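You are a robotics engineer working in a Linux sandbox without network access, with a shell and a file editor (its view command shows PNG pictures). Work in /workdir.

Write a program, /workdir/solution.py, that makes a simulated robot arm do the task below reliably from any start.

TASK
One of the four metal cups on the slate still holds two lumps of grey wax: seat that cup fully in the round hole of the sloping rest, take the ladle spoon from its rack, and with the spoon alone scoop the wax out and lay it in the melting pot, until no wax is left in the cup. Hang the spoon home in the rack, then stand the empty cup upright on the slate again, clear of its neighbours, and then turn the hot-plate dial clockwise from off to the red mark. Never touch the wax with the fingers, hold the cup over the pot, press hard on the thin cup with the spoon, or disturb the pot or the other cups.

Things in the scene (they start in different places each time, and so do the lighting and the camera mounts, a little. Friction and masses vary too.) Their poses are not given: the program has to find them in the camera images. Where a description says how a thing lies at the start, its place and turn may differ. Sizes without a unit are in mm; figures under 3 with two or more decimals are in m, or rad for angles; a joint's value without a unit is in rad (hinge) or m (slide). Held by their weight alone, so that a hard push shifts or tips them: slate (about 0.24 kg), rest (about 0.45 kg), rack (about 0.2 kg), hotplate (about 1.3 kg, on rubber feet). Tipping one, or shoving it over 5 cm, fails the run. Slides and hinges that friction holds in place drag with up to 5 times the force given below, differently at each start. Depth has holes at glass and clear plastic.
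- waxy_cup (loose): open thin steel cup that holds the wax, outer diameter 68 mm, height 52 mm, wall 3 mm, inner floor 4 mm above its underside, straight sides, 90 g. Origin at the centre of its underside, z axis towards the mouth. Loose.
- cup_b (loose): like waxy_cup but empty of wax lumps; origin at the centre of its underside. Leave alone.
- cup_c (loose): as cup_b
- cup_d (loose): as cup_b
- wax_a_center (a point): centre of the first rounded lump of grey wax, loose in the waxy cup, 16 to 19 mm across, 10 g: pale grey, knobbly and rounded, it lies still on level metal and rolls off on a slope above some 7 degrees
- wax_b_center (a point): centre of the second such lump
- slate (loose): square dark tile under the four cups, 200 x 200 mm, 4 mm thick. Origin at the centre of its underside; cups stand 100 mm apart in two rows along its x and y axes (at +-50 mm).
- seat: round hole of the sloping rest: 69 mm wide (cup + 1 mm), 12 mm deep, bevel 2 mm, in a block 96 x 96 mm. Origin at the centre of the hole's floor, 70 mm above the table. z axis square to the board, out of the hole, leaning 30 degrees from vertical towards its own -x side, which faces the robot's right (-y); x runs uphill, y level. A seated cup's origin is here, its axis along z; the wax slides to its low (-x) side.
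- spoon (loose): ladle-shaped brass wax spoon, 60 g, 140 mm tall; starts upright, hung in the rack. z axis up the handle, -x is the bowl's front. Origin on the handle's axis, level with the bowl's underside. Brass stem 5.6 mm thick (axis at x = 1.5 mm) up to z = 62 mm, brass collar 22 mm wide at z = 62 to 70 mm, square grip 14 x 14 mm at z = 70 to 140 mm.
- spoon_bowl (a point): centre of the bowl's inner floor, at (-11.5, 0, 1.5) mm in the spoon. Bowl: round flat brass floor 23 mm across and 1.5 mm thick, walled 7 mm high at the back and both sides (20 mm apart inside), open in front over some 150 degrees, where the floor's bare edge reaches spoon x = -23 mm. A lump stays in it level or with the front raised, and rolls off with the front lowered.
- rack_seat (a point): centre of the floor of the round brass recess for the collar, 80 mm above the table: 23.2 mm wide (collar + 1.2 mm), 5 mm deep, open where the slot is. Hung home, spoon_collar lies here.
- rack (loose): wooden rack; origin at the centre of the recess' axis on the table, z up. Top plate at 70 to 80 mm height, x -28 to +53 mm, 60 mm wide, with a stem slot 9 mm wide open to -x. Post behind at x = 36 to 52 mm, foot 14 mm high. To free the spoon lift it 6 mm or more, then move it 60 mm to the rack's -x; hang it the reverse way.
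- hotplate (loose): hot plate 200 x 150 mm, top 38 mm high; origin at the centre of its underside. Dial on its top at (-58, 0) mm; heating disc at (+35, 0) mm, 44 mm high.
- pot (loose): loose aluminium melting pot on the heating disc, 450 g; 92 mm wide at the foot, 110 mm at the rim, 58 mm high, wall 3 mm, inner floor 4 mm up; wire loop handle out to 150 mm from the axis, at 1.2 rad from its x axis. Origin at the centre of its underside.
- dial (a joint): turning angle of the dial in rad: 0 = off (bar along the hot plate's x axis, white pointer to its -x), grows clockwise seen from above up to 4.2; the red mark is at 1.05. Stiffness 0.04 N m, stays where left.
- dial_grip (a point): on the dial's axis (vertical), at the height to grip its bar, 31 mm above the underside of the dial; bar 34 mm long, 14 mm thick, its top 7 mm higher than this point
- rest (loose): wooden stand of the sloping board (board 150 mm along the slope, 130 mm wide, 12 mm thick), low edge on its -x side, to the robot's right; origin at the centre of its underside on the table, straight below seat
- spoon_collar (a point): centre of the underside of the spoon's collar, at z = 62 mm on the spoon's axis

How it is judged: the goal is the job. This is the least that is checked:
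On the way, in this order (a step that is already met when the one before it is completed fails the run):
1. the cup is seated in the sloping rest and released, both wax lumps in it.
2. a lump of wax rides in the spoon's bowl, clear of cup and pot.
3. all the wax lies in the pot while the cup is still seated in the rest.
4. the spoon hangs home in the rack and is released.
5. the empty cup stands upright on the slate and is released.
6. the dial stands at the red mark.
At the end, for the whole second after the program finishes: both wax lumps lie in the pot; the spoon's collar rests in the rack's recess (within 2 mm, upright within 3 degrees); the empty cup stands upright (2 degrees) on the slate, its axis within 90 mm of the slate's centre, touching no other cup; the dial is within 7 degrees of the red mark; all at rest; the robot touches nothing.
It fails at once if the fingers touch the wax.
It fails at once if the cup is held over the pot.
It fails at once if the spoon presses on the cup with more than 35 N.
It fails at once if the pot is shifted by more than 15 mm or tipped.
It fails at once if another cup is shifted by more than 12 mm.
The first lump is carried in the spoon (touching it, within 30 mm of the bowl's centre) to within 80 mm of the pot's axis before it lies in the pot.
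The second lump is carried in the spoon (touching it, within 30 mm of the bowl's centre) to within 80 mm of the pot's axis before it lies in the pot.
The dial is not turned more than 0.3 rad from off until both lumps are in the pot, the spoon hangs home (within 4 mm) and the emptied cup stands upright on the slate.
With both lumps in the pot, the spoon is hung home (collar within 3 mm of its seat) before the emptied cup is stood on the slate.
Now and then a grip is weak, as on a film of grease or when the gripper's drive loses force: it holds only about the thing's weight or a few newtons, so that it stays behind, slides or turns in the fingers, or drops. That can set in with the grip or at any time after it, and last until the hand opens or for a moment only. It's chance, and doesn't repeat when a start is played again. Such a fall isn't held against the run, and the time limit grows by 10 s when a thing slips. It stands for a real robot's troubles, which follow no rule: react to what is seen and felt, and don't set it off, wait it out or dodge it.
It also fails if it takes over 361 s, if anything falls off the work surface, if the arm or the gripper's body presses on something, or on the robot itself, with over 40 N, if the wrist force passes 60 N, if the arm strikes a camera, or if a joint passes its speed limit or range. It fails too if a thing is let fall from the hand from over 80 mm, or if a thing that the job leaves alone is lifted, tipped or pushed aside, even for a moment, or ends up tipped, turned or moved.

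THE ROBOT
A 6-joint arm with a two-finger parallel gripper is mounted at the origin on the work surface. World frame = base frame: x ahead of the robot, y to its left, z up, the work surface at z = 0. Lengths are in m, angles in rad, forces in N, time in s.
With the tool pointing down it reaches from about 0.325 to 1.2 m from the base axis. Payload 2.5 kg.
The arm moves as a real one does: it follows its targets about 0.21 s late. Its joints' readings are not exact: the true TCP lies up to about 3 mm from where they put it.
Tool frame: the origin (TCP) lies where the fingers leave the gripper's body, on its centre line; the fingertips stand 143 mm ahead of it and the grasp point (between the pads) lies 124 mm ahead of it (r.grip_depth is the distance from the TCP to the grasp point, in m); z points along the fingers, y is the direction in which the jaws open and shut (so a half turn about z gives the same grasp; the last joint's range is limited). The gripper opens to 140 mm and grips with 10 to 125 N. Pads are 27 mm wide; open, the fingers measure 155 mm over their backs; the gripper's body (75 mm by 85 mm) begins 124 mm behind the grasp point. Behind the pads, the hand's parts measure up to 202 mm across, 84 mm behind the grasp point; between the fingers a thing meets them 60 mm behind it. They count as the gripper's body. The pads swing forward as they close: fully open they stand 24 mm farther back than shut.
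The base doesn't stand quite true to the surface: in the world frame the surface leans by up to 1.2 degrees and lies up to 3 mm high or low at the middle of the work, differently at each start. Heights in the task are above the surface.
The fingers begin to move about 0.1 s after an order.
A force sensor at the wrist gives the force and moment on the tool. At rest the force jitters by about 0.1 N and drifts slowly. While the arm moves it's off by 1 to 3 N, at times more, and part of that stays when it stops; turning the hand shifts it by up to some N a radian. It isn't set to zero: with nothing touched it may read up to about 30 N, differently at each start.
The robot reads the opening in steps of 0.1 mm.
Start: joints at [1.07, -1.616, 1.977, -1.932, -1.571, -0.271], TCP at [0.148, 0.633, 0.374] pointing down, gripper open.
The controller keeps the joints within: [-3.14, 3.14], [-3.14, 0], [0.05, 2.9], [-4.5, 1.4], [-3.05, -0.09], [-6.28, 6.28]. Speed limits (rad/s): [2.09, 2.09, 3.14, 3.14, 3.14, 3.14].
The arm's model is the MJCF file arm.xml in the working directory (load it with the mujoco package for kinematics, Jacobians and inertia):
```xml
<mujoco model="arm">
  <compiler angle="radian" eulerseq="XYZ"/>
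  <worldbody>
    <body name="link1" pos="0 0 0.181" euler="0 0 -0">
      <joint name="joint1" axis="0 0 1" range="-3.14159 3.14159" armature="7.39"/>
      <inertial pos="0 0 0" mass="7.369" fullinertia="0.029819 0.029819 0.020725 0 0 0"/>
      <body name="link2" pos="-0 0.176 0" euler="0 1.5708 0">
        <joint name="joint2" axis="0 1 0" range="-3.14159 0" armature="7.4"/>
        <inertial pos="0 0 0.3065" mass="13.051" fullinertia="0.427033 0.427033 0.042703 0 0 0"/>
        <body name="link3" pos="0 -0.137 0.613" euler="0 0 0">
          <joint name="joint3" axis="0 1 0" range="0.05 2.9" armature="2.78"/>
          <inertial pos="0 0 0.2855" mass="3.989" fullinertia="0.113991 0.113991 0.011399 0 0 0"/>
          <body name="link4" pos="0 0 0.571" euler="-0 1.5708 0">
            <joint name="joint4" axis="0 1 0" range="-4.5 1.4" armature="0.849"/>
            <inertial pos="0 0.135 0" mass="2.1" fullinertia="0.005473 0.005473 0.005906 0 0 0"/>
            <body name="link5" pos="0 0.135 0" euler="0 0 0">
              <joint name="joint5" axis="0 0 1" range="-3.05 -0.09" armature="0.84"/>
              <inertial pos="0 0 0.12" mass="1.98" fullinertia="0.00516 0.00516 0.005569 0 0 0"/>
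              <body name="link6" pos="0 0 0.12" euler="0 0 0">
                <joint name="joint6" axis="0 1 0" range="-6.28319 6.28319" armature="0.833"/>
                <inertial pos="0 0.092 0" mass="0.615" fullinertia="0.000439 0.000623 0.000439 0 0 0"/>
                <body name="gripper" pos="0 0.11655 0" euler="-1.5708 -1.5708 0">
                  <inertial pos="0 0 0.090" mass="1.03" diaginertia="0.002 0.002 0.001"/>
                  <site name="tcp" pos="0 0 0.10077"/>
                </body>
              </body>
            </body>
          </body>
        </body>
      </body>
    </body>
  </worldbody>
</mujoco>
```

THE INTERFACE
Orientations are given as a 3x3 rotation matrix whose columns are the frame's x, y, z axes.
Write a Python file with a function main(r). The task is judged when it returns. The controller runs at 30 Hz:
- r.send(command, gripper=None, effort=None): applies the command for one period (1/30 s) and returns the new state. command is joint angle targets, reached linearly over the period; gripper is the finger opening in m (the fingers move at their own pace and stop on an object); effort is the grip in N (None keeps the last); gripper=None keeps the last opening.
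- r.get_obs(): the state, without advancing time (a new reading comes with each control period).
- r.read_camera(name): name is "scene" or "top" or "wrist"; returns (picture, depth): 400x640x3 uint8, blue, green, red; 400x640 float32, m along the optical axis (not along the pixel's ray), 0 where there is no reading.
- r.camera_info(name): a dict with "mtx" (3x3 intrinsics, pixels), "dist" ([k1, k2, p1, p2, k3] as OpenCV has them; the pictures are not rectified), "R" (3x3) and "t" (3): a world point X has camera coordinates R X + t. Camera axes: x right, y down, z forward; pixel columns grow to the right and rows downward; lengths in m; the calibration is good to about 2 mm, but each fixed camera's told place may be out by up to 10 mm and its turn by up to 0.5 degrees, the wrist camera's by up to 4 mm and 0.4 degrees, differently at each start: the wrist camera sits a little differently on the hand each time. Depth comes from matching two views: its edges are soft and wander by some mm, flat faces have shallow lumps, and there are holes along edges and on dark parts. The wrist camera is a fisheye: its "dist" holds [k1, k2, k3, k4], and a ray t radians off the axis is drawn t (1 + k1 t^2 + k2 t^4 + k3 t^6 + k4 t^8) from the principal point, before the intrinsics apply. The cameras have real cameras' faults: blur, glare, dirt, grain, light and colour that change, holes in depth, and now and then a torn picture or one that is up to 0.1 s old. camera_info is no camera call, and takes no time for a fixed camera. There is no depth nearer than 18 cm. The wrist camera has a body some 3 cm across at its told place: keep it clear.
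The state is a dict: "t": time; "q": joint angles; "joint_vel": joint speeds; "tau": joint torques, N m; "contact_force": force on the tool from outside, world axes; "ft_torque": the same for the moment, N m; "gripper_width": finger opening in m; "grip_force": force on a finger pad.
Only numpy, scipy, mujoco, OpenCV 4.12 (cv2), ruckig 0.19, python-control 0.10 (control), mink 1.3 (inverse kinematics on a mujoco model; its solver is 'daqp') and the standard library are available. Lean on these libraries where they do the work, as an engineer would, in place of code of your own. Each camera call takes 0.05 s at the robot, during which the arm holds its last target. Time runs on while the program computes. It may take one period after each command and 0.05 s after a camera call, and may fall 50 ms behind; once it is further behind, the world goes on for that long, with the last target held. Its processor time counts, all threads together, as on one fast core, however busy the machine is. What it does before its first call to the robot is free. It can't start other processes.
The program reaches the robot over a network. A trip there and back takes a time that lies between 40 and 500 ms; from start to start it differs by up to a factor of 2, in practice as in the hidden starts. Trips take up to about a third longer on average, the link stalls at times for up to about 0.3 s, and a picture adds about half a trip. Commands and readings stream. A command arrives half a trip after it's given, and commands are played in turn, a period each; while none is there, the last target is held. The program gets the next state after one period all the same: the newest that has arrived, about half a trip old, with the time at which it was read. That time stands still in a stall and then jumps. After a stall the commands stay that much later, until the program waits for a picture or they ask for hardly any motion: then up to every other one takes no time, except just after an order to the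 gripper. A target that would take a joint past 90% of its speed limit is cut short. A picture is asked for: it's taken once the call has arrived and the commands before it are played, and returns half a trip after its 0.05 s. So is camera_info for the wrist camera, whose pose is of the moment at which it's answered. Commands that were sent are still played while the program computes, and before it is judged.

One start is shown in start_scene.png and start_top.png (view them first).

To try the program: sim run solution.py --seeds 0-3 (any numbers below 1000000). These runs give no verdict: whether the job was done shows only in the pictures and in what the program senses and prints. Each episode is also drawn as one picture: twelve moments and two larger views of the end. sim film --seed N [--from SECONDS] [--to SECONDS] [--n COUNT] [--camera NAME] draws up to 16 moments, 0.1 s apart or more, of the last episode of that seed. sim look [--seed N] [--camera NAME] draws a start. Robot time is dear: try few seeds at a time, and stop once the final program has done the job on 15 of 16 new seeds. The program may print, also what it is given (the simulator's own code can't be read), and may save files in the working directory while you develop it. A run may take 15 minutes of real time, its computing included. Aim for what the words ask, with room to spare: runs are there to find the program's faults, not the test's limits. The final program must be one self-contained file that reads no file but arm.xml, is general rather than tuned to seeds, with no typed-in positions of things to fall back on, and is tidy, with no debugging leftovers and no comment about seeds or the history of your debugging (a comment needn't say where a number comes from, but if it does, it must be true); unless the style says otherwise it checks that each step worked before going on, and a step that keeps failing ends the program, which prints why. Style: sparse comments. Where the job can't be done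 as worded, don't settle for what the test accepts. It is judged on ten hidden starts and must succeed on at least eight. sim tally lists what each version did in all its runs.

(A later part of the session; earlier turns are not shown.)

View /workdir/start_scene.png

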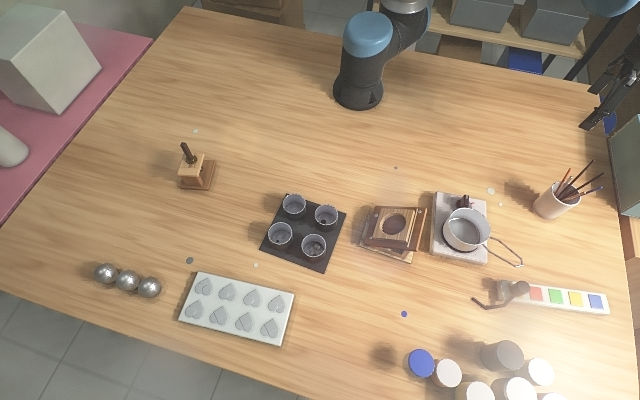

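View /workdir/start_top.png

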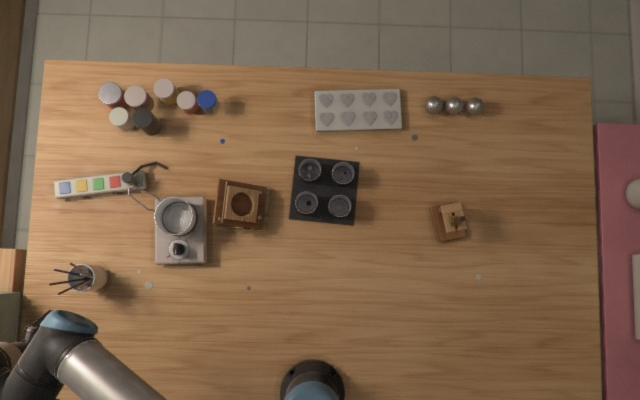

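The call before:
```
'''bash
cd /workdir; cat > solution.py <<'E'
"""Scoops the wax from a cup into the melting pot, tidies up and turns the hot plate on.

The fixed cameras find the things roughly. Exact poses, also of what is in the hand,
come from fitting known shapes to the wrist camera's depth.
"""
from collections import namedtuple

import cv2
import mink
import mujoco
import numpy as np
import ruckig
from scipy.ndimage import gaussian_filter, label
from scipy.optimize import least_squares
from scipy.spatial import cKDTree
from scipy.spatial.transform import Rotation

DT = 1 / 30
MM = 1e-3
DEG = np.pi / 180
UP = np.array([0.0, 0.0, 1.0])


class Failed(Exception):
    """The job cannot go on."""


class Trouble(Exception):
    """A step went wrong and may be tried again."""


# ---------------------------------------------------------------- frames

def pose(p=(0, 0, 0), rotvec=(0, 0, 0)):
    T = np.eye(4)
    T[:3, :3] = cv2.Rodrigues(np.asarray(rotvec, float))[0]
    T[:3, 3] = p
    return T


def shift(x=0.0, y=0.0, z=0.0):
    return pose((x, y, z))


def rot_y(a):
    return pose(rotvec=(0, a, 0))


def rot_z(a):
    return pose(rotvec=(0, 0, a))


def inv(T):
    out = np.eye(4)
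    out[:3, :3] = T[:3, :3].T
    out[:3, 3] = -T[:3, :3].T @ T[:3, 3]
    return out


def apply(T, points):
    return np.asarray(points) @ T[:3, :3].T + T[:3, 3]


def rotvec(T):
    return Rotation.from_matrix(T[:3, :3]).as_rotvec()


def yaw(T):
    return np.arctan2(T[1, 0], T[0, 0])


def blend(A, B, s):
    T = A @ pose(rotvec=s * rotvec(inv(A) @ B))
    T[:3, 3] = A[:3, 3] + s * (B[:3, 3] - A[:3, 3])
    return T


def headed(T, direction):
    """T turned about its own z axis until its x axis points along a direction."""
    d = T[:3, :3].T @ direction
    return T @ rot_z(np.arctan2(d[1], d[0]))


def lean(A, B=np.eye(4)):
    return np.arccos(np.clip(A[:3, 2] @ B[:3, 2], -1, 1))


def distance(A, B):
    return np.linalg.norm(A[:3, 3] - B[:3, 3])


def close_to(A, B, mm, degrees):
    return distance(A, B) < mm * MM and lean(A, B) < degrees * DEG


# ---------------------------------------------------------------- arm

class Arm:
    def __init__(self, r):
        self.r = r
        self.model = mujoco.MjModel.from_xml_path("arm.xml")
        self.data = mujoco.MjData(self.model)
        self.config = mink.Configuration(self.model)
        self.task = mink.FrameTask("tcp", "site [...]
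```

```text
seed 0: ran (72.1 s, 6.72 s of it while the program computed)
  peaks (forces smoothed over 0.04 s; joint_speed as a share of its limit): {'wrist_N': 5.73, 'joint_speed': 0.46}
  printed:
    PLAN [(2, 7.0, 15, 0.006)]
    [  0.0 s] done: find the things
    [ 24.7 s] done: survey them closely
    [ 44.8 s] done: seat the cup
    INJECTED 63.2917
    [ 63.9 s] trouble: the thing fell out of the hand
    [ 69.0 s]    search [607.8  -3.   13.2] tilt [57.07  5.03] yaw -84.86 lean 90
    Stopped: there is no room to pick up the dropped spoon
    REC d/run_5999.pkl
seed 8: ran (268.37 s, 9.28 s of it while the program computed)
  peaks (forces smoothed over 0.04 s; joint_speed as a share of its limit): {'wrist_N': 14.37, 'joint_speed': 0.56}
  printed:
    PLAN [(1, 2.2, 12, 0.006), (3, 10.5, 3, 0.002)]
    [  0.0 s] done: find the things
    [ 24.9 s] done: survey them closely
    INJECTED 34.5333
    [ 34.9 s] trouble: the thing fell out of the hand
    [ 40.7 s]    search [ 437.1 -157.6    5.4] tilt [0.79 0.53] yaw 85.84 lean 1
    [ 60.2 s] done: seat the cup
    INJECTED 81.7083
    [ 82.1 s] trouble: the thing fell out of the hand
    [ 87.8 s]    search [502.7 124.4 107.4] tilt [ -1.58 -39.33] yaw -92.66 lean 137
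    [100.7 s] it moved in the fingers by 9 mm, 1 deg
    [168.6 s] lumps in the pot: 1
    [199.3 s] lumps in the pot: 2
    [202.4 s] done: move the wax
    [222.5 s] done: hang the spoon
    [243.8 s] done: return the cup
    [250.2 s] the dial stands at -0.6 deg
       low support dial 145
    [266.2 s] the dial stands at 60.5 deg
    [266.2 s] done: turn the dial
    REC d/run_6001.pkl
seed 9: ran (233.99 s, 8.95 s of it while the program computed)
  peaks (forces smoothed over 0.04 s; joint_speed as a share of its limit): {'wrist_N': 6.66, 'joint_speed': 0.59}
  printed:
    PLAN [(2, 3.6, 15, 0.006)]
    [  0.0 s] done: find the things
    [ 24.2 s] done: survey them closely
    [ 43.4 s] done: seat the cup
    [ 58.1 s] it moved in the fingers by 29 mm, 13 deg
    INJECTED 58.575
    [ 58.9 s] trouble: the thing fell out of the hand
    [ 63.3 s]    search [ 307.1 -512.1   21.8] tilt [24.8  51.53] yaw -25.10 lean 94
    [137.0 s] lumps in the pot: 1
    [168.2 s] lumps in the pot: 2
    [171.5 s] done: move the wax
    [191.4 s] done: hang the spoon
    [211.2 s] done: return the cup
    [217.1 s] the dial stands at 0.1 deg
    [231.9 s] the dial stands at 61.6 deg
    [231.9 s] done: turn the dial
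    REC d/run_6002.pkl
seed 10: stopped at 47.48 s: the force at the wrist passed 60 N (47.48 s, 4.54 s of it while the program computed)
  peaks (forces smoothed over 0.04 s; joint_speed as a share of its limit): {'wrist_N': 60.8, 'joint_speed': 0.46}
  printed:
    PLAN [(1, 0.0, 32, 0.004), (3, 0.0, 25, 0.004)]
    [  0.0 s] done: find the things
    [ 25.1 s] done: survey them closely
    INJECTED 32.6833
       felt something 37.85 line_up
       felt something 39.7167 line_up
       felt something 41.45 line_up
    [ 43.0 s] trouble: the cup would not go into the hole
    REC d/run_6004.pkl
seed 0 drawn, picture: /workdir/pics/film_33_0.png
seed 8 drawn, picture: /workdir/pics/film_33_8.png
seed 9 drawn, picture: /workdir/pics/film_33_9.png
seed 10 drawn, picture: /workdir/pics/film_33_10.png
4 run
```

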